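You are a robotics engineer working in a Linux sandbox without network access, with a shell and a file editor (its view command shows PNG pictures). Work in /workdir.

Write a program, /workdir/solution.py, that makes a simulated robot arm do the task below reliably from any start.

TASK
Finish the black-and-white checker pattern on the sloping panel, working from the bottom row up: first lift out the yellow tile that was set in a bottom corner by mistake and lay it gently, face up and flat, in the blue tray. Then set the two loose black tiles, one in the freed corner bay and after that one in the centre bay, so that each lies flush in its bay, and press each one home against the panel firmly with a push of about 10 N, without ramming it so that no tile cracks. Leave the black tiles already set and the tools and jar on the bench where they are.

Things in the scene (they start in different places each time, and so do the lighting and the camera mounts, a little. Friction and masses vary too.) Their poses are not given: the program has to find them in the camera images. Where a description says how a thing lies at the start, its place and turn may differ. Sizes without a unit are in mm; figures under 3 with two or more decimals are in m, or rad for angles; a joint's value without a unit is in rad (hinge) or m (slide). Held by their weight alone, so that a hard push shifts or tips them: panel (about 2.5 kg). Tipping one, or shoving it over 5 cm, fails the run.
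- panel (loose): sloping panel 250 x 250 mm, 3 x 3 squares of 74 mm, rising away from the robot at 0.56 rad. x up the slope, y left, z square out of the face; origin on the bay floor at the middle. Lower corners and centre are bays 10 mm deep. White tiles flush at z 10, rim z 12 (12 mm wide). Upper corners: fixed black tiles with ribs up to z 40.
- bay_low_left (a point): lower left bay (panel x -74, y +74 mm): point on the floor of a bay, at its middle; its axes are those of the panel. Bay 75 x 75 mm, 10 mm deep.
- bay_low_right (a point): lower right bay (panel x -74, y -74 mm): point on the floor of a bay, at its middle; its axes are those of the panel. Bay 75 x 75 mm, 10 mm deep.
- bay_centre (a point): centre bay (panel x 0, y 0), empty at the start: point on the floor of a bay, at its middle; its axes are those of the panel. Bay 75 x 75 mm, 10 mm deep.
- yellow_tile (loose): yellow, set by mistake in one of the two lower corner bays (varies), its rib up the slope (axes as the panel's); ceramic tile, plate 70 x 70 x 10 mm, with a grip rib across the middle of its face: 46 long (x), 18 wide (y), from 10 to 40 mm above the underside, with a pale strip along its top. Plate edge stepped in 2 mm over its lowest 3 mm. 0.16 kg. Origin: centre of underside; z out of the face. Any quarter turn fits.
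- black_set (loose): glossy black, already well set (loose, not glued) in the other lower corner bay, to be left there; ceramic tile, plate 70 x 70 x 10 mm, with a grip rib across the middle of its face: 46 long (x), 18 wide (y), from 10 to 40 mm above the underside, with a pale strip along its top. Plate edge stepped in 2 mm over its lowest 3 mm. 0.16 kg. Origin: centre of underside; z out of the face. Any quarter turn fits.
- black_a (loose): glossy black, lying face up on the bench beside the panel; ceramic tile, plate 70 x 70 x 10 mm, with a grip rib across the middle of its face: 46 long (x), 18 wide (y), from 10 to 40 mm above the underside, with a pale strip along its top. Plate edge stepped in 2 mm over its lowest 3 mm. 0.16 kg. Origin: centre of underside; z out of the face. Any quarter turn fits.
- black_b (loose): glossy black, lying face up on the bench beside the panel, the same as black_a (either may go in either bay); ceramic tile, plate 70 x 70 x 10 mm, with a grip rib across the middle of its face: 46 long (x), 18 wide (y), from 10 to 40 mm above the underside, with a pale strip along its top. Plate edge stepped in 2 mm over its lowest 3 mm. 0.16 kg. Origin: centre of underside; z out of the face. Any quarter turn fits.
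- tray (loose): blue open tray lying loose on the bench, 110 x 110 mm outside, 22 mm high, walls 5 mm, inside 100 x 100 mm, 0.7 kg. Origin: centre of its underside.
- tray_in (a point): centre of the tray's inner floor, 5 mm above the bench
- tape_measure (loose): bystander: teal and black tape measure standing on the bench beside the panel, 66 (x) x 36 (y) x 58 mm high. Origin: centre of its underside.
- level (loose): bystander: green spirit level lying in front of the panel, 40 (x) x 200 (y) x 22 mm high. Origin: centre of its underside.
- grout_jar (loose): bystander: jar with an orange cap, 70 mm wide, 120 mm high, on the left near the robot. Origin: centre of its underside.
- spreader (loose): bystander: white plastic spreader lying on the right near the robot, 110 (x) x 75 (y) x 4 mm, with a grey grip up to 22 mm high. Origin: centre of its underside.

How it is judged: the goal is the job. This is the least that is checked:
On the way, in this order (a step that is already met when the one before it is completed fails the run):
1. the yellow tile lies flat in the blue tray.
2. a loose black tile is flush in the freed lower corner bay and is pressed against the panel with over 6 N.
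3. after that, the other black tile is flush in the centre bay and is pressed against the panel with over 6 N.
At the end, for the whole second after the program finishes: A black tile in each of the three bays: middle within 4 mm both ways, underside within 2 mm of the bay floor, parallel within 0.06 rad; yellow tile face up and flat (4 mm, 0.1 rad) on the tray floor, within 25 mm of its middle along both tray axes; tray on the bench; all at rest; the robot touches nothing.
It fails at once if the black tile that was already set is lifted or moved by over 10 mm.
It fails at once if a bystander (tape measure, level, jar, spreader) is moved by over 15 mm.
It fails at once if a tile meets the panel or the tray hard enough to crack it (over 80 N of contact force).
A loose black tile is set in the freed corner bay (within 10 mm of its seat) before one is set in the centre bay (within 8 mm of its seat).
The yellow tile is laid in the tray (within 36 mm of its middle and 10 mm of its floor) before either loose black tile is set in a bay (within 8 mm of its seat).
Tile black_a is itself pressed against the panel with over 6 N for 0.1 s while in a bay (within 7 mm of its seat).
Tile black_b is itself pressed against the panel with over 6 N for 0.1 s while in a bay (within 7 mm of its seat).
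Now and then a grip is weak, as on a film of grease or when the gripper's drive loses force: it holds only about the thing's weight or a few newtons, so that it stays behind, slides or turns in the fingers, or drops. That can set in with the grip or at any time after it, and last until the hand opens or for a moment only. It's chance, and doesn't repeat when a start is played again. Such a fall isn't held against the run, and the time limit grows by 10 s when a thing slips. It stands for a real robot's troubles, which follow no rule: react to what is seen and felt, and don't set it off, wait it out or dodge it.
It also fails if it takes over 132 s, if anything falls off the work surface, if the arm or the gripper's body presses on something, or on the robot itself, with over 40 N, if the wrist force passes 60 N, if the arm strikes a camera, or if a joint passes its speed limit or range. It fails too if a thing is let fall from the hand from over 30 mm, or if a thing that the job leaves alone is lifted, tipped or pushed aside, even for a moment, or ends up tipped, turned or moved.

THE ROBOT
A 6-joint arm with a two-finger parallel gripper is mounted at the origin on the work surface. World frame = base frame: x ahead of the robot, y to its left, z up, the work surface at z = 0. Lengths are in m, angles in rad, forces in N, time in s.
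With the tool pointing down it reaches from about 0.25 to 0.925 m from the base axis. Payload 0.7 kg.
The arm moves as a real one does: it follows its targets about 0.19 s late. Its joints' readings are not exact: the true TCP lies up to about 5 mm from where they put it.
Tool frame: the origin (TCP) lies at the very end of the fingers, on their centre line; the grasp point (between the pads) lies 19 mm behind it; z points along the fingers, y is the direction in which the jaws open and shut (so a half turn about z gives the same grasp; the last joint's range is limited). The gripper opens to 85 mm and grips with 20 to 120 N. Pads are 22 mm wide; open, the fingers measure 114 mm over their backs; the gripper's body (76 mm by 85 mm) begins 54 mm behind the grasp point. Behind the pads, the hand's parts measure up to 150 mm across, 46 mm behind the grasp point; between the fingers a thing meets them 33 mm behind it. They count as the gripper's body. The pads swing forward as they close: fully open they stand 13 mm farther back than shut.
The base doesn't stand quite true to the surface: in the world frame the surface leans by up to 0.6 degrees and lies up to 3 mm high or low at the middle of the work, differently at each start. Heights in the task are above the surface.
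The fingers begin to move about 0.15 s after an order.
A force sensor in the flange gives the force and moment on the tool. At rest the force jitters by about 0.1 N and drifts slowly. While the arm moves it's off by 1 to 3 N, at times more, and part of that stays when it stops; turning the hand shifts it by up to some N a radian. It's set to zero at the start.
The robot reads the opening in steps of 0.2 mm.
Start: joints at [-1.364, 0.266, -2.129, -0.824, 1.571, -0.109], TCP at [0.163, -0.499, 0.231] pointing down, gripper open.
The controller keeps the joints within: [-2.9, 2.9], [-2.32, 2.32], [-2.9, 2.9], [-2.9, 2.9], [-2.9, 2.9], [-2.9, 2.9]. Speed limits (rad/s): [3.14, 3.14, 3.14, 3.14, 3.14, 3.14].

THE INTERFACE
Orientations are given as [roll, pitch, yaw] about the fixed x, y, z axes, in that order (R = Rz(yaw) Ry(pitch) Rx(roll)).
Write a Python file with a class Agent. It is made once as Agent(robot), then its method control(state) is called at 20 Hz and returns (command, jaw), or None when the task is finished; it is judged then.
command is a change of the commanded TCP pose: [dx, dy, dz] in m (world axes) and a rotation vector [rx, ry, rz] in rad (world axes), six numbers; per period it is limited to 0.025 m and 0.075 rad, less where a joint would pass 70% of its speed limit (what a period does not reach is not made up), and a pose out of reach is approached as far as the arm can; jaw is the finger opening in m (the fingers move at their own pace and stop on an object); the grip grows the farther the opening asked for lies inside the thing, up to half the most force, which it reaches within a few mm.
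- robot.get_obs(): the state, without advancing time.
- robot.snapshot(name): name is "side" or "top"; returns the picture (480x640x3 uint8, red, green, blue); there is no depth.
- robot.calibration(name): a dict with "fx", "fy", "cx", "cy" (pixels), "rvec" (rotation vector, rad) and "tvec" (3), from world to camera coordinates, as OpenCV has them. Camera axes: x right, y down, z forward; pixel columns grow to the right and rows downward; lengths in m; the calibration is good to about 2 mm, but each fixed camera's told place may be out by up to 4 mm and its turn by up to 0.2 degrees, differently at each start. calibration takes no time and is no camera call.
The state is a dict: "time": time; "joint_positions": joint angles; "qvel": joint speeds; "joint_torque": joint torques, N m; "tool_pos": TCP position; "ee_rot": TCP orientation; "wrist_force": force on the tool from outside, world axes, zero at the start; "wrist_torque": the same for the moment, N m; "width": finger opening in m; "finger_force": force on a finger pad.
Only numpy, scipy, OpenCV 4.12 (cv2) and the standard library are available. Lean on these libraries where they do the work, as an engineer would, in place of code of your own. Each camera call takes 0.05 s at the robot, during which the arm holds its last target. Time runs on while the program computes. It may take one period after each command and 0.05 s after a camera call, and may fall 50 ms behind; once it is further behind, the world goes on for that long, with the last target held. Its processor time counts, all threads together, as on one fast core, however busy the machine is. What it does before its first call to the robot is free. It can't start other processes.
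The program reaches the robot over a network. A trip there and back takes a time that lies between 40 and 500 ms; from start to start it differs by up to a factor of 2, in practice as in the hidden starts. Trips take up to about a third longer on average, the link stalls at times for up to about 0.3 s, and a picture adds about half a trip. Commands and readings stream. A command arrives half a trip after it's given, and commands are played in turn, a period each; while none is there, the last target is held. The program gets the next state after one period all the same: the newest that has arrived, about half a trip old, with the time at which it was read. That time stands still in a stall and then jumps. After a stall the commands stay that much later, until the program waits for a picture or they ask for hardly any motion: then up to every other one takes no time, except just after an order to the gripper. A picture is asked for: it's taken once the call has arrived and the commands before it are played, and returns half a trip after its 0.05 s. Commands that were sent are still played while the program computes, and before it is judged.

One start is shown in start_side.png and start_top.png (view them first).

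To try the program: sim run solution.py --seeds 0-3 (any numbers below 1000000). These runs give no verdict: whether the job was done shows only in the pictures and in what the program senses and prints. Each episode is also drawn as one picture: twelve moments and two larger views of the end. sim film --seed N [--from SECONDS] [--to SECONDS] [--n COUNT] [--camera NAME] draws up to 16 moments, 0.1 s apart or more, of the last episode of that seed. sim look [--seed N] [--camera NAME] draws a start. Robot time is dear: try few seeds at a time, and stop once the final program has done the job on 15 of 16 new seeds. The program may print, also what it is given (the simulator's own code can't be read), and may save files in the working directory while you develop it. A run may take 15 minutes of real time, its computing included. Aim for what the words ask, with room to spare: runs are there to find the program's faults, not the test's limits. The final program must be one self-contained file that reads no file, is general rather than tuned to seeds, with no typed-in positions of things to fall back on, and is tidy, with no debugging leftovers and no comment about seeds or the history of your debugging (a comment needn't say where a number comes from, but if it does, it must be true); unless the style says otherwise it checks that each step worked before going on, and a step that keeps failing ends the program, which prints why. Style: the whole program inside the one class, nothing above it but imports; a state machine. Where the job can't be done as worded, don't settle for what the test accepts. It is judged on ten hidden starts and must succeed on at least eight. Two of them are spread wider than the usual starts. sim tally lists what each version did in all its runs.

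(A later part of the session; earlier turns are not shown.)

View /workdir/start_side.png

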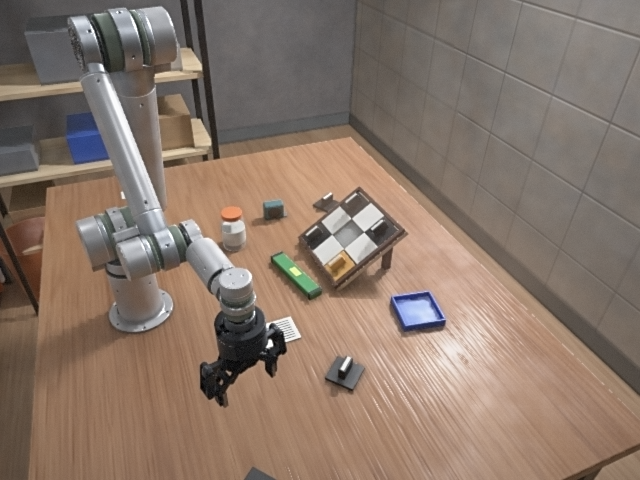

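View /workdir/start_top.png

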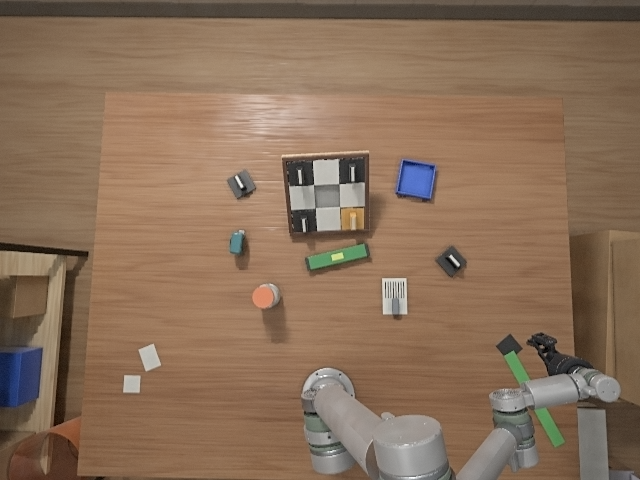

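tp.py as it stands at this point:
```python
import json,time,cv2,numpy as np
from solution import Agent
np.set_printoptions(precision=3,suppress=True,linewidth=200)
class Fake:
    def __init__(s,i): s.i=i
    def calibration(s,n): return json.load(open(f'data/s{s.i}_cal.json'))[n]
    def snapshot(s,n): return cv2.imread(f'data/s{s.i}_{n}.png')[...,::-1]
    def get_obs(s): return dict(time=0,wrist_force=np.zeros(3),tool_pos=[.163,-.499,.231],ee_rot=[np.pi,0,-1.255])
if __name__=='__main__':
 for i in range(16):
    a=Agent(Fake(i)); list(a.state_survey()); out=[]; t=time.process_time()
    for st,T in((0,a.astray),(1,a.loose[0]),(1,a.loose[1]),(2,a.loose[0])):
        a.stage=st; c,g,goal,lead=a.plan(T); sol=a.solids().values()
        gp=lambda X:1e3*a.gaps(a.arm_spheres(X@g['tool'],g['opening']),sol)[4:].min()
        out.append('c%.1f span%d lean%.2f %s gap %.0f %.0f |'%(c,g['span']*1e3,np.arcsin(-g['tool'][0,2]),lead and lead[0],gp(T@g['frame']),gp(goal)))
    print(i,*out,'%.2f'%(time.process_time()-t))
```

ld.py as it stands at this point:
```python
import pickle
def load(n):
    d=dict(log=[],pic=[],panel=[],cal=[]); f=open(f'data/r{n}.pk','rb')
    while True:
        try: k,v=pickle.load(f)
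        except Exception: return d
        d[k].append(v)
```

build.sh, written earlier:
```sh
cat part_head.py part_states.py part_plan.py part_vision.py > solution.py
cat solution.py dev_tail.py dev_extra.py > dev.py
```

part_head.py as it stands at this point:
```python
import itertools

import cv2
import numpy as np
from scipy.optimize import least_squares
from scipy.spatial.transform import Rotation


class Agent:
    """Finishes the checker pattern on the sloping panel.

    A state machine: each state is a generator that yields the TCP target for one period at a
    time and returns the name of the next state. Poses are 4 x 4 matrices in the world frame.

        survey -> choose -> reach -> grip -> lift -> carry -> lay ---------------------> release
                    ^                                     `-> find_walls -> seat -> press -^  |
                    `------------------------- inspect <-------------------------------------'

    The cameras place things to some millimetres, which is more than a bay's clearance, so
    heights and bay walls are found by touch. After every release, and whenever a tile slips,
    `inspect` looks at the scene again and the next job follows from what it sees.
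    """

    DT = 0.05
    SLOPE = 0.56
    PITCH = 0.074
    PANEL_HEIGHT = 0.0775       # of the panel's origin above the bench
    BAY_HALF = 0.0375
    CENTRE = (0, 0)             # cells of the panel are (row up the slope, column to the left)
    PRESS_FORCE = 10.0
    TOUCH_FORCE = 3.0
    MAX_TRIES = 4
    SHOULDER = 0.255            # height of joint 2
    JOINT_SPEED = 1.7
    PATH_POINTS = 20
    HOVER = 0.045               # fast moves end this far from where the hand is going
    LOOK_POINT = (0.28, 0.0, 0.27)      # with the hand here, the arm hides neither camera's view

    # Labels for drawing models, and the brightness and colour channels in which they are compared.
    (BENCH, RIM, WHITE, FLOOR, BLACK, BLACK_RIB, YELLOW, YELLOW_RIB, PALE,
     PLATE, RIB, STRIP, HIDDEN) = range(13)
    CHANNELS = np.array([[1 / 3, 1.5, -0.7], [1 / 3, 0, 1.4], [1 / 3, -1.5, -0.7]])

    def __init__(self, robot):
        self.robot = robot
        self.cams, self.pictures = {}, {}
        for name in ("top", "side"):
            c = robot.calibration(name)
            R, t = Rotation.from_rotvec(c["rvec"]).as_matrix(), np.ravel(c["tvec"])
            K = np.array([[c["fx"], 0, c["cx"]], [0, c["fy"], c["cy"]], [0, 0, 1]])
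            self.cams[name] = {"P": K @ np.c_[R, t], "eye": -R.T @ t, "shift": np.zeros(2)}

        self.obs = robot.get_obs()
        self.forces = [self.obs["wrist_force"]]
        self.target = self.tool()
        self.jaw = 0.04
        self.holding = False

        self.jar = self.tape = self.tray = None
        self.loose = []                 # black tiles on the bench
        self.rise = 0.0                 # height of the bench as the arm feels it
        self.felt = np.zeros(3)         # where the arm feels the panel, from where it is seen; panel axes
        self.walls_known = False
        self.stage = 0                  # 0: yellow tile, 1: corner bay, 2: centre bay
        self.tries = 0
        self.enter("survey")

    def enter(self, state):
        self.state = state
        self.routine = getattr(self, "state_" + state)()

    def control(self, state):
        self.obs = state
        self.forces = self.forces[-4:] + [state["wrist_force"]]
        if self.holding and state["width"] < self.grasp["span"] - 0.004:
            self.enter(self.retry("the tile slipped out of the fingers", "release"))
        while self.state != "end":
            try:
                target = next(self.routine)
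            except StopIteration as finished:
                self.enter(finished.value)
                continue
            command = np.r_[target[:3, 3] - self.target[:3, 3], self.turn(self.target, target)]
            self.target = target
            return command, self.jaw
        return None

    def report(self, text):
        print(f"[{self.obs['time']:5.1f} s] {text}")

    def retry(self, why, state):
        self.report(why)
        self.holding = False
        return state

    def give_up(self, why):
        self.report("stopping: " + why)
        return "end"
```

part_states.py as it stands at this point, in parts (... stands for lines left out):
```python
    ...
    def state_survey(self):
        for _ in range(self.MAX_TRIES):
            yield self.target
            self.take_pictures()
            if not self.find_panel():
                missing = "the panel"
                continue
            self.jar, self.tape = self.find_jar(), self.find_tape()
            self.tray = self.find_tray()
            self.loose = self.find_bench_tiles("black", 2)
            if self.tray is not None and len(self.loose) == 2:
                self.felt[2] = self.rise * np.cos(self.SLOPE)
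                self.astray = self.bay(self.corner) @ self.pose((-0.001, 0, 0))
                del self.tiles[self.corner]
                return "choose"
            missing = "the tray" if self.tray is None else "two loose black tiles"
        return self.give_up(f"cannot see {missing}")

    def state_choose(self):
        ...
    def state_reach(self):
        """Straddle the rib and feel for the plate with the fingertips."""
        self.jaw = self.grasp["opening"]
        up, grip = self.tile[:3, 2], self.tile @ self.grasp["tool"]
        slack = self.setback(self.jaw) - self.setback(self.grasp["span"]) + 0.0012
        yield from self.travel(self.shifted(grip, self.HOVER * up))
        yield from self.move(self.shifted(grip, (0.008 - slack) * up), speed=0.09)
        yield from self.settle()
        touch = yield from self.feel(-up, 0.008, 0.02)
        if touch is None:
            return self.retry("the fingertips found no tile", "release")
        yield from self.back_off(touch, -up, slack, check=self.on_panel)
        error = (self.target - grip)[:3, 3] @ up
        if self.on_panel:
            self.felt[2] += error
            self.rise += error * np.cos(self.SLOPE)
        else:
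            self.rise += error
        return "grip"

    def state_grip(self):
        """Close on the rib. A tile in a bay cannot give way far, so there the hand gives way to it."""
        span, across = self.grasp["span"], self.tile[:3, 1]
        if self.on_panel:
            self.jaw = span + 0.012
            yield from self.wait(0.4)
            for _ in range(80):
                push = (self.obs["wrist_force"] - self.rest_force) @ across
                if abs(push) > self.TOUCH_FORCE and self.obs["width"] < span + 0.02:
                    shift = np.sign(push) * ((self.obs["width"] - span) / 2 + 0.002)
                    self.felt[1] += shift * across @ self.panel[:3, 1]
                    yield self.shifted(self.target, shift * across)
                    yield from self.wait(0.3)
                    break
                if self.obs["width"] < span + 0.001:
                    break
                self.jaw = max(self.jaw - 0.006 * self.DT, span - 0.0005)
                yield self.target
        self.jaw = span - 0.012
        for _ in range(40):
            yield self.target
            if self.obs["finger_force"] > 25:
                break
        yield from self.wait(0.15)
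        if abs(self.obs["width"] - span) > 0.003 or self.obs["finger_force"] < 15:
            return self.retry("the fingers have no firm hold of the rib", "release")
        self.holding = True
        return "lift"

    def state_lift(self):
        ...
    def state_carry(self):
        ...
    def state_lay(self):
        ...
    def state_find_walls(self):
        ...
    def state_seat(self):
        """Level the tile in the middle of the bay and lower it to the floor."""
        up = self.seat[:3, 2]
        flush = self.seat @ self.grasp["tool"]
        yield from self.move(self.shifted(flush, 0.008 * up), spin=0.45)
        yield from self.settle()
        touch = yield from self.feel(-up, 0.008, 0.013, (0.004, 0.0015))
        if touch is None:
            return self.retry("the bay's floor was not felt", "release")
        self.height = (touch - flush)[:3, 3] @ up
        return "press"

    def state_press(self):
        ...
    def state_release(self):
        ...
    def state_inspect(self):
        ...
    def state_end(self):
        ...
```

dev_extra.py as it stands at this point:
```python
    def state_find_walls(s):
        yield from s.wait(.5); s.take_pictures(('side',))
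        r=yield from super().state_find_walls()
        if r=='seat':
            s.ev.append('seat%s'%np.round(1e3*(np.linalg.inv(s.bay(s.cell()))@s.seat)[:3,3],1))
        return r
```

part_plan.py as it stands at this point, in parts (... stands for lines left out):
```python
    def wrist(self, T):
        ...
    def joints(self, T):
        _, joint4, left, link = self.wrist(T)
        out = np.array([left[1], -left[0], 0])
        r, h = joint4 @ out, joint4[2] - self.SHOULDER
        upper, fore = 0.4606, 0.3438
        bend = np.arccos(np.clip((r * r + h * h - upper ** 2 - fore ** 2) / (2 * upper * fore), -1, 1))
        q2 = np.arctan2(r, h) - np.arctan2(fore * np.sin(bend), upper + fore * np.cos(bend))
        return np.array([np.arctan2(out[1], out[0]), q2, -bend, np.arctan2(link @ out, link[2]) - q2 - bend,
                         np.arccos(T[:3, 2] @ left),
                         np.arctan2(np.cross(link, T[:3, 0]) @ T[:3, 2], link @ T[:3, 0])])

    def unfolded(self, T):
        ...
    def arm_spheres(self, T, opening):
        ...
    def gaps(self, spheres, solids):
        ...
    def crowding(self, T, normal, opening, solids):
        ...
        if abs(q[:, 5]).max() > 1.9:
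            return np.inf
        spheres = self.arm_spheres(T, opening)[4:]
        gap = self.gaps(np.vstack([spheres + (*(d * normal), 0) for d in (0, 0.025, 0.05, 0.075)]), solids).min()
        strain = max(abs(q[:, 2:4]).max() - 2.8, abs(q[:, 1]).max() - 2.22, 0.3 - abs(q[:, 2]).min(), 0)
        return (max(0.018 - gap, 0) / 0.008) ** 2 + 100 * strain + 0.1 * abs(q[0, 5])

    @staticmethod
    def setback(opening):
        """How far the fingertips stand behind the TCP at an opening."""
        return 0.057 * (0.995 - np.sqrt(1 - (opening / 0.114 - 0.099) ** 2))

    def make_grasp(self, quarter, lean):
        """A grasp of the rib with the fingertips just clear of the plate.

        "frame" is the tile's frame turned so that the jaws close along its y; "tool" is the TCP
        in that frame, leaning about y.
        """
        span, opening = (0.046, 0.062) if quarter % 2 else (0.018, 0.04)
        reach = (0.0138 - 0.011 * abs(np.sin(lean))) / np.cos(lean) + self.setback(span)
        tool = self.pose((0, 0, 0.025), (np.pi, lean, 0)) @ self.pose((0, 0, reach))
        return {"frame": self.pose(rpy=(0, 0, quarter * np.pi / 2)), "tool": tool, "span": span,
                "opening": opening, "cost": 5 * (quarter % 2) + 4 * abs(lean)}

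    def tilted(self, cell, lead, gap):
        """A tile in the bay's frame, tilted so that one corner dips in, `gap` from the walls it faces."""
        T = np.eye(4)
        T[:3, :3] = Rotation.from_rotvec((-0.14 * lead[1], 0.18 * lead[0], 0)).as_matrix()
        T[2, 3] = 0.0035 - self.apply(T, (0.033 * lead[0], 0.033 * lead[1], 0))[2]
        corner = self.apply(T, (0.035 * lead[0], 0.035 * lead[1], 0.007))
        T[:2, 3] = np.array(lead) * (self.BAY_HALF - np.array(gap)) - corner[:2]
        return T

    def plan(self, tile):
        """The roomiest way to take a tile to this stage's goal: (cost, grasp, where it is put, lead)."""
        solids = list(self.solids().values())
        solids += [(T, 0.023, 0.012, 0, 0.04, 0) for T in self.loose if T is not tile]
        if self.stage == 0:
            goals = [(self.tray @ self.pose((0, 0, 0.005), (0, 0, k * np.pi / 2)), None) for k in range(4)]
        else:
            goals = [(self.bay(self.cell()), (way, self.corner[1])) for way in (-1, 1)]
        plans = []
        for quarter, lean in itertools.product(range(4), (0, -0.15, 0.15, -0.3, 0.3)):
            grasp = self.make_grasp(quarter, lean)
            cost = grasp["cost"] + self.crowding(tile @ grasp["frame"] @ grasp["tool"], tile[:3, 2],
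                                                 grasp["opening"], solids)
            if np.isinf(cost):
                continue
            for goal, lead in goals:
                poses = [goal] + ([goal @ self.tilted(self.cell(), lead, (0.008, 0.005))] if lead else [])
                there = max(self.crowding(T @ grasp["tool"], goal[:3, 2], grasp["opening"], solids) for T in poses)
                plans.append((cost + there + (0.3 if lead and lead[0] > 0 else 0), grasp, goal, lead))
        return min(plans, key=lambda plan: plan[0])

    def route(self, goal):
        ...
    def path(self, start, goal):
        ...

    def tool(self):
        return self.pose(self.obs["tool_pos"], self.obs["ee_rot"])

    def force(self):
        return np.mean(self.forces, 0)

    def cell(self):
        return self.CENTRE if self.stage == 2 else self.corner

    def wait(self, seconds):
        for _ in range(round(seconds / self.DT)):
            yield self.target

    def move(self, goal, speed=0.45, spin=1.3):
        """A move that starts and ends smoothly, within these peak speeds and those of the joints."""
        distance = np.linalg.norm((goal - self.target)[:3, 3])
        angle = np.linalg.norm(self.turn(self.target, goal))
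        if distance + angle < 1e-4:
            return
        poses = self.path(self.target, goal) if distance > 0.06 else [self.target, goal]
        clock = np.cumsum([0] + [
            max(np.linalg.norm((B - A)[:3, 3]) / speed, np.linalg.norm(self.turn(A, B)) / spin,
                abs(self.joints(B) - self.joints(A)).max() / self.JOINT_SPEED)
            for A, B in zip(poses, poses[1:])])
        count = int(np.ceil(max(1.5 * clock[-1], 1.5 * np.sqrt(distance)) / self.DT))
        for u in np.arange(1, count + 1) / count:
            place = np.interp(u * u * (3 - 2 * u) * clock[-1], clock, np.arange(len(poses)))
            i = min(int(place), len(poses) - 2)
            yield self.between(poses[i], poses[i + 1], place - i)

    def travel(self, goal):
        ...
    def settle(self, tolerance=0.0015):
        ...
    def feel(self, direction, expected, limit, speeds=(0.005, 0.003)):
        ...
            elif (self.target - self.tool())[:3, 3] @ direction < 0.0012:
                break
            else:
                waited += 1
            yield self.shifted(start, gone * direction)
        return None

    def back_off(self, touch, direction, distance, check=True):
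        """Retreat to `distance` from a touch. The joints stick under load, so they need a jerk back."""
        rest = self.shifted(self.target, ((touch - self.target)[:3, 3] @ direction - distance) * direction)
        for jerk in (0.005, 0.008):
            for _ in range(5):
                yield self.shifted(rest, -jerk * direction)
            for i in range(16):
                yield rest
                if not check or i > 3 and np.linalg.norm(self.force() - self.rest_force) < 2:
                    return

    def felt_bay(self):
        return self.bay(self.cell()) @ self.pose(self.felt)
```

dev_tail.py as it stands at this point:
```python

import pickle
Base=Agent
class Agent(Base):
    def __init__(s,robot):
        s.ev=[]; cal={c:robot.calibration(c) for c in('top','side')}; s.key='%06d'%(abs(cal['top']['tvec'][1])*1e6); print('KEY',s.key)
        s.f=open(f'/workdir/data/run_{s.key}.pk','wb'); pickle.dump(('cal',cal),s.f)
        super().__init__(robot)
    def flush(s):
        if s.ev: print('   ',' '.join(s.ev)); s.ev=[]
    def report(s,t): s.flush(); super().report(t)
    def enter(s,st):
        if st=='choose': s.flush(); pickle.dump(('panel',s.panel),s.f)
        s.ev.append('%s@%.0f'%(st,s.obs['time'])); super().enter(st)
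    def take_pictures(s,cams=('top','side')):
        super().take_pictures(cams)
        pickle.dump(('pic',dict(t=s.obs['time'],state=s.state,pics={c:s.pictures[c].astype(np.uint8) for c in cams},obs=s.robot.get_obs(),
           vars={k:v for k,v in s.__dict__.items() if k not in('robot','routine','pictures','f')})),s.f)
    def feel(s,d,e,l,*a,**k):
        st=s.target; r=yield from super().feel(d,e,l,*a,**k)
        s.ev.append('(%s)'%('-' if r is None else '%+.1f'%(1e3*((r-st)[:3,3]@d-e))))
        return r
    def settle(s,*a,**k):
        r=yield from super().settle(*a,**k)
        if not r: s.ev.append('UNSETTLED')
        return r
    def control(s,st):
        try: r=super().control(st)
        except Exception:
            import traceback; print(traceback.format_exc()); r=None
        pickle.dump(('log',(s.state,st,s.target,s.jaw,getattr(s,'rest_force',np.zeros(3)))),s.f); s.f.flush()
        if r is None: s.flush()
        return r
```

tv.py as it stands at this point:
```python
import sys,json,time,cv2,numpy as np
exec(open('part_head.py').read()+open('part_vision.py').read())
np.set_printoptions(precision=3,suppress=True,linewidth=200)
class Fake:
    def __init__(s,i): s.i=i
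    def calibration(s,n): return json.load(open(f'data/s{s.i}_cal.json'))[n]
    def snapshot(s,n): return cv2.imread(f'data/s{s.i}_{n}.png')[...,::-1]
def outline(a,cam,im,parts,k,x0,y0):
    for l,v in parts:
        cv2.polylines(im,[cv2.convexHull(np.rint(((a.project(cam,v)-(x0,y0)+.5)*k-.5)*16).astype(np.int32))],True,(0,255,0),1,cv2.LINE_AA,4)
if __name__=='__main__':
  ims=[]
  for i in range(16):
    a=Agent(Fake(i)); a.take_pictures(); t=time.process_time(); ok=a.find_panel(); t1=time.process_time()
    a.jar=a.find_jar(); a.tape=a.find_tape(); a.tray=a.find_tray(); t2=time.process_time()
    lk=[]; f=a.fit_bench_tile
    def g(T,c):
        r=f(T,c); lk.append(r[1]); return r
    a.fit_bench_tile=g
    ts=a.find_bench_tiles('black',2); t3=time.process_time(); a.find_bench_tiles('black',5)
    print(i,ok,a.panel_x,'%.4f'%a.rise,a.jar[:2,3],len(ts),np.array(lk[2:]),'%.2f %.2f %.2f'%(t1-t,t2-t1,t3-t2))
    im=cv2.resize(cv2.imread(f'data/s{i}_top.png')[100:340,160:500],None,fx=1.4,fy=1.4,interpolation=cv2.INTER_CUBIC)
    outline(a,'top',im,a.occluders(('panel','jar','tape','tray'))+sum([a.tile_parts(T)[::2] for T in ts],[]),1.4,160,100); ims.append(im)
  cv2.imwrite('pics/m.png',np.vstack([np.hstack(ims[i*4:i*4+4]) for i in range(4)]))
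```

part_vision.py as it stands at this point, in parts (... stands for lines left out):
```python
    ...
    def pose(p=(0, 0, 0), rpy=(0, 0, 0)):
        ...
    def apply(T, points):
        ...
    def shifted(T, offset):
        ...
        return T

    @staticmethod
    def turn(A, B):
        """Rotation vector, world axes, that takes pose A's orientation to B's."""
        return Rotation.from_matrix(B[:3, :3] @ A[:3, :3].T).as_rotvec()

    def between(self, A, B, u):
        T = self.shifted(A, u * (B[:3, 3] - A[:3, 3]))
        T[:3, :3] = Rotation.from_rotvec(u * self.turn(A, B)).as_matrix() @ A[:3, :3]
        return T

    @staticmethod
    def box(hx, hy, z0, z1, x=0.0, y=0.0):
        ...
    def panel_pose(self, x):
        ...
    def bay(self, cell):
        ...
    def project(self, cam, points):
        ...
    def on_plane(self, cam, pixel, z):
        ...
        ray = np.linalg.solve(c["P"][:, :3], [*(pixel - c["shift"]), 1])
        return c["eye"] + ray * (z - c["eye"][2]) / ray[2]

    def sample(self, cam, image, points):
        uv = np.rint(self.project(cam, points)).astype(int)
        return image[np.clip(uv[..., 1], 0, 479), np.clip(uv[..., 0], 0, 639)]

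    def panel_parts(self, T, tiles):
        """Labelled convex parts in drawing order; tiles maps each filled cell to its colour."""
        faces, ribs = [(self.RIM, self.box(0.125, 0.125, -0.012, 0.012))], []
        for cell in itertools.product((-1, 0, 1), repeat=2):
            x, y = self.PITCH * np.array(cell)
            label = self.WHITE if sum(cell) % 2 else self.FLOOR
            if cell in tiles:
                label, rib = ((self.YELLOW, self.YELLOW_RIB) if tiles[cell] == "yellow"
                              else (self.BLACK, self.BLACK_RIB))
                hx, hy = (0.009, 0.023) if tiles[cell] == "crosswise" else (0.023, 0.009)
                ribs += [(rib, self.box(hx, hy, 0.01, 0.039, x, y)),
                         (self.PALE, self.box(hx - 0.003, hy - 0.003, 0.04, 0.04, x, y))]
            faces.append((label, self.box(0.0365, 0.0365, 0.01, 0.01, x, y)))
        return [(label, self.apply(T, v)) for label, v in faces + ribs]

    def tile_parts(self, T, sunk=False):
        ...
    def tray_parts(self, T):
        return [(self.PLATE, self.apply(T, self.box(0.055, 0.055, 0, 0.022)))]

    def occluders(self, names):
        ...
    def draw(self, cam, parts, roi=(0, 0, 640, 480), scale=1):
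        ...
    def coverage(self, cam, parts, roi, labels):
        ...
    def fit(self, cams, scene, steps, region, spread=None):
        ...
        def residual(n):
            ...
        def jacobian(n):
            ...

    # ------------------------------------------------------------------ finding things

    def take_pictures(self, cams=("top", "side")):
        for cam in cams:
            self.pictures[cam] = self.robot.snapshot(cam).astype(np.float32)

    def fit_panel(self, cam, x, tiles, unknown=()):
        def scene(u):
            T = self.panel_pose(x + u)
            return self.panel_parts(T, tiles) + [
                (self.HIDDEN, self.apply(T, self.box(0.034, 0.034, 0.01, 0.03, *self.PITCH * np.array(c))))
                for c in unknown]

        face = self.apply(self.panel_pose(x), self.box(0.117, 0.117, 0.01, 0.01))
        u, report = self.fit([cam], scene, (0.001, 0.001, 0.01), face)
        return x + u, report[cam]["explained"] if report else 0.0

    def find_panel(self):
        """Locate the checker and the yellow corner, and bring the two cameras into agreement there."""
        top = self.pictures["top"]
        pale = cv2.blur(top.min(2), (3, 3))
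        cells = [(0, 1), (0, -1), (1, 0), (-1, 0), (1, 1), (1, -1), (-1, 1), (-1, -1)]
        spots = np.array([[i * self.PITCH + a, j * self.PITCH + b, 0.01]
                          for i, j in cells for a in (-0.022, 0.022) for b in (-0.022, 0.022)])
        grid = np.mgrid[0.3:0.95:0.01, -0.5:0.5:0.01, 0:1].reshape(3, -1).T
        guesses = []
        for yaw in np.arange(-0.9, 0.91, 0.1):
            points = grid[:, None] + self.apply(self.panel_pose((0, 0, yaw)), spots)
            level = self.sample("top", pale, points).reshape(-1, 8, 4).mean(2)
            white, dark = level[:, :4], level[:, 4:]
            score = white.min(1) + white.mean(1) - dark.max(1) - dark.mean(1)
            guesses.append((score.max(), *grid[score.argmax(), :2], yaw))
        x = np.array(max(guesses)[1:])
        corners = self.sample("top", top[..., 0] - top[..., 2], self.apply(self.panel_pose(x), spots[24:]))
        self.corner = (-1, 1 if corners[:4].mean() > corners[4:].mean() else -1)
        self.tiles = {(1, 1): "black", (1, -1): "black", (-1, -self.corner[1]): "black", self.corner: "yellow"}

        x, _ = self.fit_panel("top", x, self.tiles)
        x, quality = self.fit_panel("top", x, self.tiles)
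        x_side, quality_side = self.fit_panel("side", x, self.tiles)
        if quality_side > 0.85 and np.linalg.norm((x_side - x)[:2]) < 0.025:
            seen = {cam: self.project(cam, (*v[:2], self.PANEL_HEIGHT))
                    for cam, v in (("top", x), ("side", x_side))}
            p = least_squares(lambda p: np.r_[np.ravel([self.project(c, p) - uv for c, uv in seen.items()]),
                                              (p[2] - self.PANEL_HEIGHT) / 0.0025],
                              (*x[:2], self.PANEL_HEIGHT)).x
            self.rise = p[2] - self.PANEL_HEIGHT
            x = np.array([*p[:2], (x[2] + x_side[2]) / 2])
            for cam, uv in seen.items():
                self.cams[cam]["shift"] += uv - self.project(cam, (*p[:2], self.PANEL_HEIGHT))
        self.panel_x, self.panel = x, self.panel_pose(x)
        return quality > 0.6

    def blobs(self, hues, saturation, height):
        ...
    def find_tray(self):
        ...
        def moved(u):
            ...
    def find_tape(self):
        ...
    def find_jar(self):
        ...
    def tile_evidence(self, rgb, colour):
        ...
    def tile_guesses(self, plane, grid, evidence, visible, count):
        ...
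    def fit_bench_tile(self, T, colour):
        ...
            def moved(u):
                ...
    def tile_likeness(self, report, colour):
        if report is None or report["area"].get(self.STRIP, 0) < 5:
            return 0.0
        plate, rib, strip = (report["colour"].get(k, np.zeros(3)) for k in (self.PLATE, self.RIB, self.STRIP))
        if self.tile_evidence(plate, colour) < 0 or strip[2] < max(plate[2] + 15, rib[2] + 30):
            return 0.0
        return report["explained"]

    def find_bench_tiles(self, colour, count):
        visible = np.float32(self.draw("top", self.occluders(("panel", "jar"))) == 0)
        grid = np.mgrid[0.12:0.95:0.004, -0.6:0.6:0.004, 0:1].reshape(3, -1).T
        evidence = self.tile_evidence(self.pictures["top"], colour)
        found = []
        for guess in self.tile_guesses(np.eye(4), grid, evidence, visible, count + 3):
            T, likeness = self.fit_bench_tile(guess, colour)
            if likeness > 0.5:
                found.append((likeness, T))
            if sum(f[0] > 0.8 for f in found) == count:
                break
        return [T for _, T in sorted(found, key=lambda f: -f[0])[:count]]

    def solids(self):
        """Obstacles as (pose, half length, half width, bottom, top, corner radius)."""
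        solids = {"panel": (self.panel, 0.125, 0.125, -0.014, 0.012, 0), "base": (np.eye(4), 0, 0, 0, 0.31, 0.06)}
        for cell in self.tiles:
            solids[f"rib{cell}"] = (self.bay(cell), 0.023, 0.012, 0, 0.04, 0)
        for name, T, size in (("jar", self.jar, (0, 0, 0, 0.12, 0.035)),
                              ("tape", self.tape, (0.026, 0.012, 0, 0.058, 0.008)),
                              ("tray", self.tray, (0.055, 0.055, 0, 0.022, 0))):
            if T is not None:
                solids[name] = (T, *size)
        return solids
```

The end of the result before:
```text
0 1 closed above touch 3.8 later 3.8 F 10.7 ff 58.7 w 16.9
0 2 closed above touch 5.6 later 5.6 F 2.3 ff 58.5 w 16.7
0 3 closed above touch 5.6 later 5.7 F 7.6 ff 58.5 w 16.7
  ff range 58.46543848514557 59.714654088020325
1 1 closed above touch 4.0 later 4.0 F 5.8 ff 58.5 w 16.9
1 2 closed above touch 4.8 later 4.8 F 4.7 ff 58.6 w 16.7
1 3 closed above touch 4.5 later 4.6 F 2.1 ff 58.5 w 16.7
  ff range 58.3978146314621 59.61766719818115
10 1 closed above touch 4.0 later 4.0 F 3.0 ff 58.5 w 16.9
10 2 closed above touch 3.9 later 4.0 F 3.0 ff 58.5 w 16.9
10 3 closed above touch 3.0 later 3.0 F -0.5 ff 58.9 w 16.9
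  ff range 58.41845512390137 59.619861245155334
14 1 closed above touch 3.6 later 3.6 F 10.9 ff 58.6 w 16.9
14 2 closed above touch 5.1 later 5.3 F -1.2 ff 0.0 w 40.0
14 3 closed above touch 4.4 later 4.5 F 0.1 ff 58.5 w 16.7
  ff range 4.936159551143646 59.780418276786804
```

```bash
cd /workdir; cat > part_head.py <<'E'
import itertools

import cv2
import numpy as np
from scipy.optimize import least_squares
from scipy.spatial.transform import Rotation


class Agent:
    """Finishes the checker pattern on the sloping panel.

    A state machine: each state is a generator that yields the TCP target for one period at a
    time and returns the name of the next state. Poses are 4 x 4 matrices in the world frame.

        survey -> choose -> reach -> grip -> lift -> carry -+-> lay -----------------------+
                    ^                                       +-> dip -> find_walls -> seat  |
                    |                                                                  v   |
           end <- inspect <- release <----------------------------------------------- press +

    The cameras place things to some millimetres, which is more than a bay's clearance, so
    heights and bay walls are found by touch. A tile that may have moved in the fingers is laid
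    down and gripped anew. After every release or slip, `inspect` looks at the scene again, and
    the next job follows from what it sees.
    """

    DT = 0.05
    MAX_TRIES = 4

    SLOPE = 0.56
    PITCH = 0.074
    PANEL_HEIGHT = 0.0775       # of the panel's origin above the bench
    BAY_HALF = 0.0375
    CENTRE = (0, 0)             # cells of the panel are (row up the slope, column to the left)

    SHOULDER = 0.255            # height of joint 2
    JOINT_SPEED = 1.7
    PATH_POINTS = 20
    HOVER = 0.045               # crossings end this far from where the hand is going
    LOOK_POINTS = ((0.28, 0.0, 0.27), (0.2, -0.42, 0.27))     # where the arm hides little

    PRESS_FORCE = 10.0
    TOUCH_FORCE = 3.0
    FIRM_GRIP = 45.0
    PRESS_SPEED = 0.0011
    DEPTH_TOLERANCE = 0.0035    # a tile that rests on its stepped edge stands 7 mm proud

    # Labels for drawing models, and the brightness and colour channels in which they are compared.
    (BENCH, RIM, WHITE, FLOOR, BLACK, BLACK_RIB, YELLOW, YELLOW_RIB, PALE,
     TRAY, PLATE, RIB, STRIP, HIDDEN) = range(14)
    CHANNELS = np.array([[1 / 3, 1.5, -0.7], [1 / 3, 0, 1.4], [1 / 3, -1.5, -0.7]])

    def __init__(self, robot):
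        self.robot = robot
        self.cams, self.pictures = {}, {}
        for name in ("top", "side"):
            c = robot.calibration(name)
            R, t = Rotation.from_rotvec(c["rvec"]).as_matrix(), np.ravel(c["tvec"])
            K = np.array([[c["fx"], 0, c["cx"]], [0, c["fy"], c["cy"]], [0, 0, 1]])
            self.cams[name] = {"P": K @ np.c_[R, t], "eye": -R.T @ t, "shift": np.zeros(2)}

        self.obs = robot.get_obs()
        self.stale = 0                  # periods for which no new reading has come
        self.forces = [self.obs["wrist_force"]]
        self.rest_force = self.force()  # the reading with nothing touched
        self.target = self.tool()
        self.jaw = 0.044

        self.panel = self.panel_x = self.jar = self.tape = self.tray = None
        self.corner = None              # the cell that the yellow tile is taken from
        self.tiles = {}                 # the panel's cells that have a ribbed tile which stays
        self.loose = []                 # black tiles waiting on the bench
        self.rise = 0.0                 # height of the bench as the arm feels it
        self.felt = np.zeros(3)         # where the arm feels the panel, from where it is seen; panel axes
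        self.side_known = False         # whether felt[1] comes from a wall

        self.stage = 0                  # 0: yellow tile, 1: corner bay, 2: centre bay
        self.tries = 0
        self.seen = None                # this stage's tile as last seen, once one is chosen
        self.lies = None                # how it lies: "bay", "panel", "bench" or "askew"
        self.home = None                # a free place on the bench for it
        self.grasp = self.goal = self.lead = None
        self.holding = False
        self.unsure = False             # the tile may have moved in the fingers
        self.placed = False             # it was felt to arrive and, in a bay, was pressed home
        self.enter("survey")

    def enter(self, state):
        self.state = state
        self.routine = None if state == "end" else getattr(self, "state_" + state)()

    def control(self, state):
        self.stale = self.stale + 1 if state["time"] == self.obs["time"] else 0
        self.obs = state
        self.forces = self.forces[-4:] + [state["wrist_force"]]
        if self.holding and state["width"] < self.grasp["span"] - 0.005:
            self.enter(self.setback_to("release", "the tile slipped out of the fingers"))
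        elif self.holding and not self.unsure and state["finger_force"] < self.FIRM_GRIP:
            self.report("the grip has weakened")
            self.unsure = True
        while self.routine is not None:
            try:
                target = next(self.routine)
            except StopIteration as finished:
                self.enter(finished.value)
                continue
            command = np.r_[(target - self.target)[:3, 3], self.turn(self.target, target)]
            self.target = target
            return command, self.jaw
        return None

    def report(self, text):
        print(f"[{self.obs['time']:5.1f} s] {text}")

    def setback_to(self, state, why):
        self.report(why)
        return state

    def give_up(self, why):
        self.report("stopping: " + why)
        return "end"

E
sed -i 's/setback_to/divert/' part_head.py
cat > part_states.py <<'E'
    # ------------------------------------------------------------------ states

    def state_survey(self):
        for _ in range(self.MAX_TRIES):
            yield self.target
            self.take_pictures()
            if not self.find_panel():
                missing = "the panel"
                continue
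            self.jar, self.tape = self.find_jar(), self.find_tape()
            self.tray = self.find_tray()
            self.loose = self.find_loose_tiles()
            if self.tray is not None and len(self.loose) == 2:
                self.felt[2] = self.rise * np.cos(self.SLOPE)
                self.seen, self.lies = self.bay(self.corner), "bay"
                del self.tiles[self.corner]
                return "choose"
            missing = "the tray" if self.tray is None else "two loose black tiles"
        return self.give_up(f"cannot see {missing}")

    def state_choose(self):
        """Pick this stage's tile and the way to take it."""
        yield self.target
        self.tries += 1
        if self.tries > self.MAX_TRIES:
            return self.give_up(f"the tile is not in its place after {self.MAX_TRIES} tries")
        tiles = self.loose if self.seen is None else [self.seen]
        (cost, self.grasp, self.goal, self.lead), tile = min(((self.plan(T), T) for T in tiles),
                                                             key=lambda choice: choice[0][0])
        if cost > 15:
            return self.give_up("there is no room for the hand to move the tile")
        if self.seen is None:
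            self.seen, self.lies = tile, "bench"
            self.loose = [T for T in self.loose if T is not tile]
        self.unsure = self.placed = False
        return "reach"

    def state_reach(self):
        """Straddle the rib and feel for the plate with the fingertips."""
        correction = self.panel[:3, :3] @ self.felt if self.lies in ("bay", "panel") else (0, 0, self.rise)
        tile = self.shifted(self.seen, correction) @ self.grasp["frame"]
        up, grip = tile[:3, 2], tile @ self.grasp["tool"]
        self.jaw = self.grasp["opening"]
        slack = self.setback(self.jaw) - self.setback(self.grasp["span"]) + 0.0012
        on_plate = self.shifted(grip, -slack * up)
        margin = 0.009 if self.lies in ("bay", "bench") else 0.034
        only_press = self.stage > 0 and self.lies == "bay"

        yield from self.travel(self.shifted(grip, self.HOVER * up))
        if not (yield from self.arrive(self.shifted(on_plate, margin * up))):
            return self.divert("release", "the hand did not get to the tile")
        touch = yield from self.feel(-up, margin, margin + 0.012, self.PRESS_SPEED if only_press else 0.0035)
        if touch is None:
            return self.divert("release", "the fingertips found no tile")
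        error = (touch - on_plate)[:3, 3] @ up
        if only_press and error < self.DEPTH_TOLERANCE:
            return "press"
        if self.lies == "bench":
            self.rise += error / 2
            self.home = self.shifted(tile, error * up)
        elif self.lies == "bay" and self.stage == 0:
            self.felt[2] += error
            self.rise += error / 2
        self.picked = self.shifted(tile, error * up)
        yield from self.back_off(touch, -up, slack, check=self.lies != "bench")
        return "grip"

    def state_grip(self):
        """Close on the rib. A tile on the panel cannot give way far, so there the hand gives way to it."""
        span, across, up = self.grasp["span"], self.picked[:3, 1], self.picked[:3, 2]
        if self.lies in ("bay", "panel"):
            self.jaw = span + 0.012
            yield from self.wait(0.3)
            for _ in range(80):
                push = (self.obs["wrist_force"] - self.rest_force) @ across
                if abs(push) > self.TOUCH_FORCE and self.obs["width"] < span + 0.02:
                    shift = np.sign(push) * ((self.obs["width"] - span) / 2 + 0.002) * across
                    if self.lies == "bay" and self.stage == 0:
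                        self.felt[1] += shift @ self.panel[:3, 1]
                    yield self.shifted(self.target, shift)
                    yield from self.wait(0.3)
                    break
                if self.obs["width"] < span + 0.001:
                    break
                self.jaw = max(self.jaw - 0.007 * self.DT, span - 0.0005)
                yield self.target
        self.jaw = span - 0.012
        for _ in range(40):
            yield self.target
            if self.obs["finger_force"] > self.FIRM_GRIP:
                break
        yield from self.wait(0.1)
        if abs(self.obs["width"] - span) > 0.003 or self.obs["finger_force"] < self.FIRM_GRIP:
            return self.divert("release", "the fingers have no firm hold of the rib")
        self.grasp["tool"][2, 3] = (self.tool() - self.picked)[:3, 3] @ up
        self.holding, self.misses = True, 0
        return "lift"

    def state_lift(self):
        if self.lies in ("bay", "panel"):
            up = self.panel[:3, 2]
            yield from self.move(self.shifted(self.target, 0.014 * up + 0.0015 * self.panel[:3, 0]), speed=0.03)
        else:
            up = np.array([0, 0, 1.0])
        yield from self.move(self.shifted(self.target, 0.04 * up), speed=0.15)
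        return "carry"

    def state_carry(self):
        """Take the tile to above its goal, or a black one that sits badly in the fingers to the bench."""
        if self.stage == 0 or self.unsure:
            self.spot = self.shifted(self.goal, (0, 0, self.rise)) if self.stage == 0 else self.home
            yield from self.travel(self.shifted(self.spot, (0, 0, self.HOVER)) @ self.grasp["tool"])
            return "lay"
        self.gap = np.array([0.009, 0.005])
        hover = self.shifted(self.dipped(), self.HOVER * self.panel[:3, 2])
        for T in (*self.route(hover), hover):
            yield from self.move(T)
            if self.unsure:
                return "carry"
        return "dip"

    def state_lay(self):
        """Lower the tile until it is felt to stand."""
        margin = 0.036 if self.unsure else 0.014
        standing = self.spot @ self.grasp["tool"]
        if not (yield from self.arrive(self.shifted(standing, (0, 0, margin)))):
            return self.divert("release", "the tile met something on the way down")
        touch = yield from self.feel(np.array([0, 0, -1.0]), margin, margin + 0.012, 0.0025)
        if touch is None:
            return self.divert("release", "the tile was not felt to touch down")
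        error = (touch - standing)[2, 3]
        if self.stage == 0 and not self.unsure and abs(error) < 0.008:
            self.rise += error / 2
            self.placed = True
        return "release"

    def state_dip(self):
        """Lower one corner of the tilted tile into the bay, well clear of the walls next to it."""
        up, margin = self.panel[:3, 2], 0.014
        self.lies = "panel"
        if not (yield from self.arrive(self.shifted(self.dipped(), margin * up))) or self.unsure:
            return self.regrip("the tile is not safely held above the bay")
        touch = yield from self.feel(-up, margin, margin, 0.006)
        if touch is None:
            return "find_walls"
        yield from self.back_off(touch, -up, 0.005)
        self.gap = self.gap + (0.006, 0.004)
        return self.missed("the tile's corner did not go into the bay")

    def state_find_walls(self):
        """Feel for the two walls next to the dipped corner, which gives the middle of the bay."""
        self.seat, dipped = self.felt_bay(), self.dipped()
        for axis in (0,) if self.side_known else (0, 1):
            way, gap = self.lead[axis] * self.panel[:3, axis], self.gap[axis]
            touch = yield from self.feel(way, gap, gap + 0.012, 0.0035, 0.0045)
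            if touch is None:
                return self.regrip("a wall of the bay was not felt")
            error = (touch - dipped)[:3, 3] @ way - gap - 0.0006      # the fingers flex before it is felt
            self.seat = self.shifted(self.seat, error * way)
            if axis == 1:
                self.felt[1] += error * self.lead[1]
                self.side_known = True
            yield from self.back_off(touch, way, 0.003)
        return "seat"

    def state_seat(self):
        """Level the tile in the middle of the bay and lower it to the floor."""
        up, margin = self.panel[:3, 2], 0.008
        flush = self.seat @ self.grasp["tool"]
        if not (yield from self.arrive(self.shifted(flush, margin * up), spin=0.45)):
            return self.missed("the tile caught while it was levelled")
        touch = yield from self.feel(-up, margin, margin + 0.007, self.PRESS_SPEED, 0.004)
        if touch is None:
            return self.divert("release", "the floor of the bay was not felt")
        height = (touch - flush)[:3, 3] @ up
        if height < self.DEPTH_TOLERANCE:
            return "press"
        if self.unsure or self.misses:
            return self.divert("release", f"the tile stopped {1000 * height:.0f} mm early; letting it settle")
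        yield from self.back_off(touch, -up, 0.004)
        return self.missed(f"the tile stopped {1000 * height:.0f} mm above the floor of the bay")

    def state_press(self):
        """Raise the push in small steps to the wanted force and hold it. The joints' friction keeps
        a push from being eased, so one that is too hard is let off and made again."""
        up, again = self.panel[:3, 2], True
        for _ in range(8):
            yield from self.wait(0.8)
            push = (self.force() - self.rest_force) @ up
            if push < self.PRESS_FORCE - 1.2:
                yield self.shifted(self.target, -min((self.PRESS_FORCE - push) / 9000, 0.0008) * up)
            elif push > self.PRESS_FORCE + 3 and again:
                again = False
                yield from self.back_off(self.tool(), -up, 0.002)
                yield from self.arrive(self.target)
                yield from self.feel(-up, 0, 0.005, self.PRESS_SPEED)
            else:
                yield from self.wait(0.3)
                self.report(f"pressed the tile home with {push:.1f} N")
                self.placed = True
                return "release"
        return self.divert("release", "the push did not build up")

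    def state_release(self):
        self.holding = False
        self.jaw = self.grasp["opening"]
        yield from self.wait(0.45)
        up = (self.target @ np.linalg.inv(self.grasp["tool"]))[:3, 2]
        yield from self.move(self.unfolded(self.shifted(self.target, self.HOVER * up)), speed=0.15)
        return "inspect"

    def state_inspect(self):
        """Look where the tile is: go on to the next one, or try this one again."""
        for point in self.LOOK_POINTS:
            yield from self.travel(self.pose(point, (np.pi, 0, np.arctan2(point[1], point[0]))))
            yield from self.wait(0.1)
            self.take_pictures()
            self.obs = self.robot.get_obs()
            if np.linalg.norm((self.tool() - self.target)[:3, 3]) > 0.005 and abs(self.obs["qvel"]).max() < 0.01:
                self.target = self.tool()
            self.track_panel()
            tile = self.locate_tile()
            if tile is not None or self.placed:
                break
        if tile is None and not self.placed:
            return self.give_up("the tile is nowhere to be seen face up")
        if tile is None:
            self.report("the tile is hard to see, but it was felt to arrive")
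        else:
            self.seen, self.lies = self.resting(tile)
            if not (self.in_tray(tile) if self.stage == 0 else self.placed and self.lies == "bay"):
                return self.divert("choose", f"the tile is not done; it lies: {self.lies}")
        self.report(("the yellow tile is in the tray", "the corner tile is set", "the centre tile is set")[self.stage])
        if self.stage > 0:
            self.tiles[self.cell()] = "crosswise" if abs(self.seen[:3, 0] @ self.panel[:3, 0]) < 0.7 else "black"
        self.loose = [self.refit_loose_tile(T) for T in self.loose]
        self.stage, self.tries, self.seen = self.stage + 1, 0, None
        return "choose" if self.stage < 3 else "end"

    def missed(self, why):
        """After a failed entry into the bay: feel for it once more, then start over with a new grip."""
        self.misses += 1
        self.side_known = False
        return self.regrip(why) if self.misses > 1 else self.divert("dip", why)

    def regrip(self, why):
        self.unsure = True
        return self.divert("lift", why)

    def cell(self):
        return self.CENTRE if self.stage == 2 else self.corner

    def felt_bay(self):
        return self.bay(self.cell()) @ self.pose(self.felt)

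    def dipped(self):
        return self.felt_bay() @ self.tilted(self.lead, self.gap) @ self.grasp["tool"]
E
python3 - <<'E'
s=open('part_plan.py').read()
s=s.replace("np.arccos(T[:3, 2] @ left)","np.arccos(-T[:3, 2] @ left)")
s=s.replace("(0.018, 0.04)","(0.018, 0.044)").replace("5 * (quarter % 2)","2.5 * (quarter % 2)")
s=s.replace("def tilted(self, cell, lead, gap)","def tilted(self, lead, gap)").replace("self.tilted(self.cell(), lead,","self.tilted(lead,")
s=s.replace('''    def cell(self):
        return self.CENTRE if self.stage == 2 else self.corner

''','')
s=s.replace('''        return min(plans, key=lambda plan: plan[0])''','''        return min(plans, key=lambda plan: plan[0], default=(np.inf, None, None, None))''')
s=s.replace('''        count = int(np.ceil(max(1.5 * clock[-1], 1.5 * np.sqrt(distance)) / self.DT))''','''        gentle = 2.5 if self.holding and self.unsure else 1.5
        count = int(np.ceil(max(1.5 * clock[-1], gentle * np.sqrt(distance)) / self.DT))''')
a=s.index('    def settle'); b=s.index('    def back_off')
s=s[:a]+'''    def arrive(self, goal, spin=1.3):
        """Move at a moderate speed and wait for the readings to show the arm there; False if they don't."""
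        yield from self.move(goal, 0.09, spin)
        for _ in range(50):
            tool = self.tool()
            error = max(np.linalg.norm((tool - goal)[:3, 3]), np.linalg.norm(self.turn(tool, goal)) / 4)
            if error < 0.0015:
                break
            yield goal
        return error < 0.003

    def feel(self, direction, expected, limit, slow, fast=0.006):
        """Creep until something resists; returns the TCP pose at the touch, or None after `limit`.

        The arm is stiff and its readings are late, so the force overshoots in proportion to the
        speed: the slow one is used from shortly before the `expected` distance.
        """
        self.rest_force, start, gone, waited = self.force(), self.target, 0.0, 0
        while waited < 30:
            near = gone > expected - 0.0025
            threshold = 2.0 if near and slow <= self.PRESS_SPEED else self.TOUCH_FORCE
            if (self.rest_force - self.obs["wrist_force"]) @ direction > threshold:
                return self.tool()
            if gone < limit:
                gone += self.DT * (slow if near else fast) * (self.stale < 2)
            elif (self.target - self.tool())[:3, 3] @ direction < 0.0012:
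                break
            else:
                waited += 1
            yield self.shifted(start, gone * direction)
        return None

'''+s[b:s.index('    def felt_bay')]
open('part_plan.py','w').write(s)

s=open('part_vision.py').read()
s=s.replace('''    def panel_parts(self, T, tiles):
        """Labelled convex parts in drawing order; tiles maps each filled cell to its colour."""''','''    def panel_parts(self, T, on_top=()):
        """Labelled convex parts in drawing order; those `on_top` go between the face and the ribs."""''')
s=s.replace("if cell in tiles:","if cell in self.tiles:").replace("if tiles[cell] ==","if self.tiles[cell] ==")
s=s.replace('''(rib, self.box(hx, hy, 0.01, 0.039, x, y)),
                         (self.PALE, self.box(hx - 0.003, hy - 0.003, 0.04, 0.04, x, y))]
            faces.append((label, self.box(0.0365, 0.0365, 0.01, 0.01, x, y)))
        return [(label, self.apply(T, v)) for label, v in faces + ribs]''','''(rib, self.apply(T, self.box(hx, hy, 0.01, 0.039, x, y))),
                         (self.PALE, self.apply(T, self.box(hx - 0.003, hy - 0.003, 0.04, 0.04, x, y)))]
            faces.append((label, self.apply(T, self.box(0.0365, 0.0365, 0.01, 0.01, x, y))))
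        return faces + list(on_top) + ribs''').replace("[(self.RIM, self.box(0.125, 0.125, -0.012, 0.012))], []","[(self.RIM, self.apply(T, self.box(0.125, 0.125, -0.012, 0.012)))], []")
s=s.replace("[(self.PLATE, self.apply(T, self.box(0.055","[(self.TRAY, self.apply(T, self.box(0.055")
s=s.replace("def fit_panel(self, cam, x, tiles, unknown=()):","def fit_panel(self, cam, x, unknown=()):").replace("self.panel_parts(T, tiles) + [","self.panel_parts(T) + [").replace(", x, self.tiles)",", x)")
a=s.index('    def find_bench_tiles'); b=s.index('    def solids')
s=s[:a]+'''    def bench_guesses(self, colour, count):
        visible = np.float32(self.draw("top", self.occluders(("panel", "jar"))) == 0)
        grid = np.mgrid[0.12:0.95:0.004, -0.6:0.6:0.004, 0:1].reshape(3, -1).T
        return self.tile_guesses(np.eye(4), grid, self.tile_evidence(self.pictures["top"], colour), visible, count)

    def panel_guesses(self, colour, count):
        top = self.pictures["top"]
        labels = self.draw("top", self.panel_parts(self.panel))
        evidence = self.tile_evidence(top, colour)
        if colour == "black":
            black, white = (np.median(top[labels == label]) for label in (self.BLACK, self.WHITE))
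            darkness = (0.7 * black + 0.3 * white - top.mean(2)) / (0.15 * (white - black) + 1)
            evidence = np.minimum(evidence, np.clip(darkness, -1, 1))
        visible = np.float32(~np.isin(labels, (self.BLACK, self.BLACK_RIB, self.PALE)))
        grid = np.mgrid[-0.13:0.131:0.003, -0.13:0.131:0.003, 0.007:0.008].reshape(3, -1).T
        return self.tile_guesses(self.panel, grid, evidence, visible, count)

    def find_loose_tiles(self):
        found = []
        for guess in self.bench_guesses("black", 6):
            T, likeness = self.fit_bench_tile(guess, "black")
            if likeness > 0.5 and not any(self.apart(T, other) < 0.05 for _, other in found):
                found.append((likeness, T))
            if sum(likeness > 0.7 for likeness, _ in found) == 2:
                break
        return [T for _, T in sorted(found, key=lambda f: -f[0])[:2]]

    def refit_loose_tile(self, T):
        new, likeness = self.fit_bench_tile(T, "black")
        return new if likeness > 0.6 else T

    def track_panel(self):
        """Follow the panel if it has been shifted."""
        x, quality = self.fit_panel("top", self.panel_x, [self.cell()])
        change = abs(x - self.panel_x)
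        if quality > 0.8 and (change[:2].max() > 0.0015 or change[2] > 0.02):
            self.report(f"the panel has shifted by {1000 * np.hypot(*change[:2]):.1f} mm")
            self.panel_x, self.panel, self.side_known = x, self.panel_pose(x), False

    def over_panel(self, T):
        p = self.apply(np.linalg.inv(self.panel), T[:3, 3])
        return abs(p[:2]).max() < 0.135 and p[2] > -0.01

    def fit_free_tile(self, T, colour):
        """Like fit_bench_tile, but in all six degrees of freedom and with both cameras."""
        on_panel = self.over_panel(T)
        hidden = self.occluders(("jar", "tape") if on_panel else ("panel", "jar", "tape"))
        hidden += [(self.HIDDEN, s[:3] + self.box(s[3], s[3], -s[3], s[3]))
                   for s in self.arm_spheres(self.target, self.jaw)[::2]] * (not on_panel)
        steps = np.array([0.001] * 3 + [0.03] * 3)
        for _ in range(3):
            start = T

            def scene(u):
                tile = self.tile_parts(start @ self.pose(u[:3], u[3:]), sunk=on_panel)
                under = self.panel_parts(self.panel, tile) if on_panel else self.tray_parts(self.tray) + tile
                return under + hidden

            u, report = self.fit(("top", "side"), scene, steps, self.apply(start, self.box(0.047, 0.047, 0, 0.035)),
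                                 spread=steps * (5, 5, 3, 2, 2, 10))
            T = start @ self.pose(u[:3], u[3:])
            if abs(u / steps).max() < 4:
                break
        return T, self.tile_likeness(report.get("top"), colour)

    def locate_tile(self):
        """The pose of this stage's tile: where it was put, where it was taken, or wherever it fell."""
        colour = "black" if self.stage else "yellow"
        put = self.goal if self.stage == 0 else self.bay(self.cell())
        for guess in (put @ np.linalg.inv(self.grasp["frame"]), self.seen):
            T, likeness = self.fit_free_tile(guess, colour)
            if likeness > 0.6 and self.apart(T, guess) < 0.008:
                return T
        others = self.loose + [self.bay(cell) for cell in self.tiles]
        best, found = 0.45, None
        for guess in self.panel_guesses(colour, 2) + self.bench_guesses(colour, 4):
            if all(self.apart(guess, other) > 0.03 for other in self.loose):
                T, likeness = self.fit_free_tile(guess, colour)
                if likeness > best and all(self.apart(T, other) > 0.03 for other in others):
                    best, found = likeness, T
                if best > 0.75:
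                    break
        return found

    def resting(self, T):
        """How a tile lies, and its pose with what that tells put in."""
        if self.over_panel(T):
            local = np.linalg.inv(self.bay(self.cell())) @ T
            yaw = np.arctan2(local[1, 0], local[0, 0])
            square = np.round(yaw / (np.pi / 2)) * np.pi / 2
            if abs(local[:2, 3]).max() < 0.006 and local[2, 3] < 0.0045 and abs(yaw - square) < 0.12:
                return self.bay(self.cell()) @ self.pose((*local[:2, 3].clip(-0.002, 0.002), 0), (0, 0, square)), "bay"
            return T, "panel"
        if T[2, 2] > np.cos(0.15) and T[2, 3] < 0.009 and self.apart(T, self.tray) > 0.06:
            flat = self.pose((*T[:2, 3], 0), (0, 0, np.arctan2(T[1, 0], T[0, 0])))
            return self.fit_bench_tile(flat, "black" if self.stage else "yellow")[0], "bench"
        return T, "askew"

    def in_tray(self, T):
        local = np.linalg.inv(self.tray) @ T
        return abs(local[:2, 3]).max() < 0.02 and (self.placed or local[2, 2] > np.cos(0.15))

'''+s[b:]
s=s.replace('''    def between(self''','''    @staticmethod
    def apart(A, B):
        return np.linalg.norm((A - B)[:3, 3])

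    def between(self''')
s=s.replace("if self.tile_evidence(plate, colour) < 0 or","if self.tile_evidence(plate, colour) < -0.5 or")
open('part_vision.py','w').write(s)
E
sed -i '/def settle/,/return r/d' dev_tail.py
cat > dev_extra.py <<'E'
    def state_seat(s):
        s.ev.append('seat%s'%np.round(1e3*(np.linalg.inv(s.bay(s.cell()))@s.seat)[:3,3],1))
        return (yield from super().state_seat())
    def state_reach(s):
        s.ev.append('lean%.2f span%.0f %s'%(np.arcsin(-s.grasp['tool'][0,2]),s.grasp['span']*1e3,s.lead))
        return (yield from super().state_reach())
    def locate_tile(s):
        T=super().locate_tile()
        if T is not None:
            l=np.linalg.inv(s.goal)@T; s.ev.append('saw%s tilt%.2f'%(np.round(l[:3,3]*1e3,1),np.arccos(l[2,2])))
        return T
E
sh build.sh; cat > tl.py <<'E'
from tp import *
from ld import load
import sys
for n in map(int,sys.argv[1:]):
    a=Agent(Fake(0))
    for p in load(n)['pic']:
        if p['state']=='inspect':
            a.__dict__.update(p['vars']); a.pictures={c:v.astype(np.float32) for c,v in p['pics'].items()}
            if 'seen' not in p['vars']: a.seen=p['vars']['tile']
            t=time.process_time(); x,q=a.fit_panel('top',a.panel_x,[a.cell()]); lk=[]; f=Agent.fit_free_tile
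            def g(T,c):
                r=f(a,T,c); lk.append(r[1]); return r
            a.fit_free_tile=g; T=a.locate_tile()
            if T is None: print(n,a.stage,None,lk); continue
            l=np.linalg.inv(a.goal)@T
            print(n,a.stage,'panel',(x-a.panel_x)*1e3,'%.2f'%q,np.array(lk),l[:3,3]*1e3,a.turn(np.eye(4),l),a.resting(T)[1],'%.2fs'%(time.process_time()-t))
E
export OMP_NUM_THREADS=1 OPENBLAS_NUM_THREADS=1; python3 tl.py 0 1 10 14
```

```text
0 0 None [0.0, 0.0]
0 1 panel [  0.5     0.904 -11.453] 0.93 [0.886] [-1.199 -0.01   1.368] [0.038 0.019 3.14 ] bay 0.10s
0 2 panel [ 0.334  0.823 -8.687] 0.92 [0.919] [-1.468 -2.099 -0.396] [-0.053 -0.014 -0.005] bay 0.13s
1 0 None [0.0, 0.0]
1 1 panel [ 1.759 -0.139 15.658] 0.92 [0.899] [ 0.244 -2.252 -2.014] [0.034 0.064 3.132] bay 0.18s
1 2 panel [ 1.754 -0.021 12.586] 0.92 [0.884] [-0.67  -0.293 -0.704] [-0.009 -0.018  3.138] bay 0.15s
10 0 None [0.0, 0.0]
10 1 panel [  2.331   0.512 -23.002] 0.93 [0.828] [-0.07   1.292 -0.444] [ 0.004  0.026 -0.009] bay 0.14s
10 2 panel [  2.252   0.368 -20.258] 0.92 [0.861] [-0.763 -2.197 -0.138] [0.008 0.1   3.129] bay 0.18s
14 0 None [0.0, 0.0]
14 1 panel [ 0.045 -0.347 -1.269] 0.91 [0.    0.716] [ 158.443 -100.255 -143.346] [-0.365  0.513 -1.171] bench 0.26s
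14 2 panel [ 0.004 -0.544 -0.085] 0.81 [0.903] [-1.696 -1.299  0.522] [-0.009 -0.003  0.016] bay 0.13s
```

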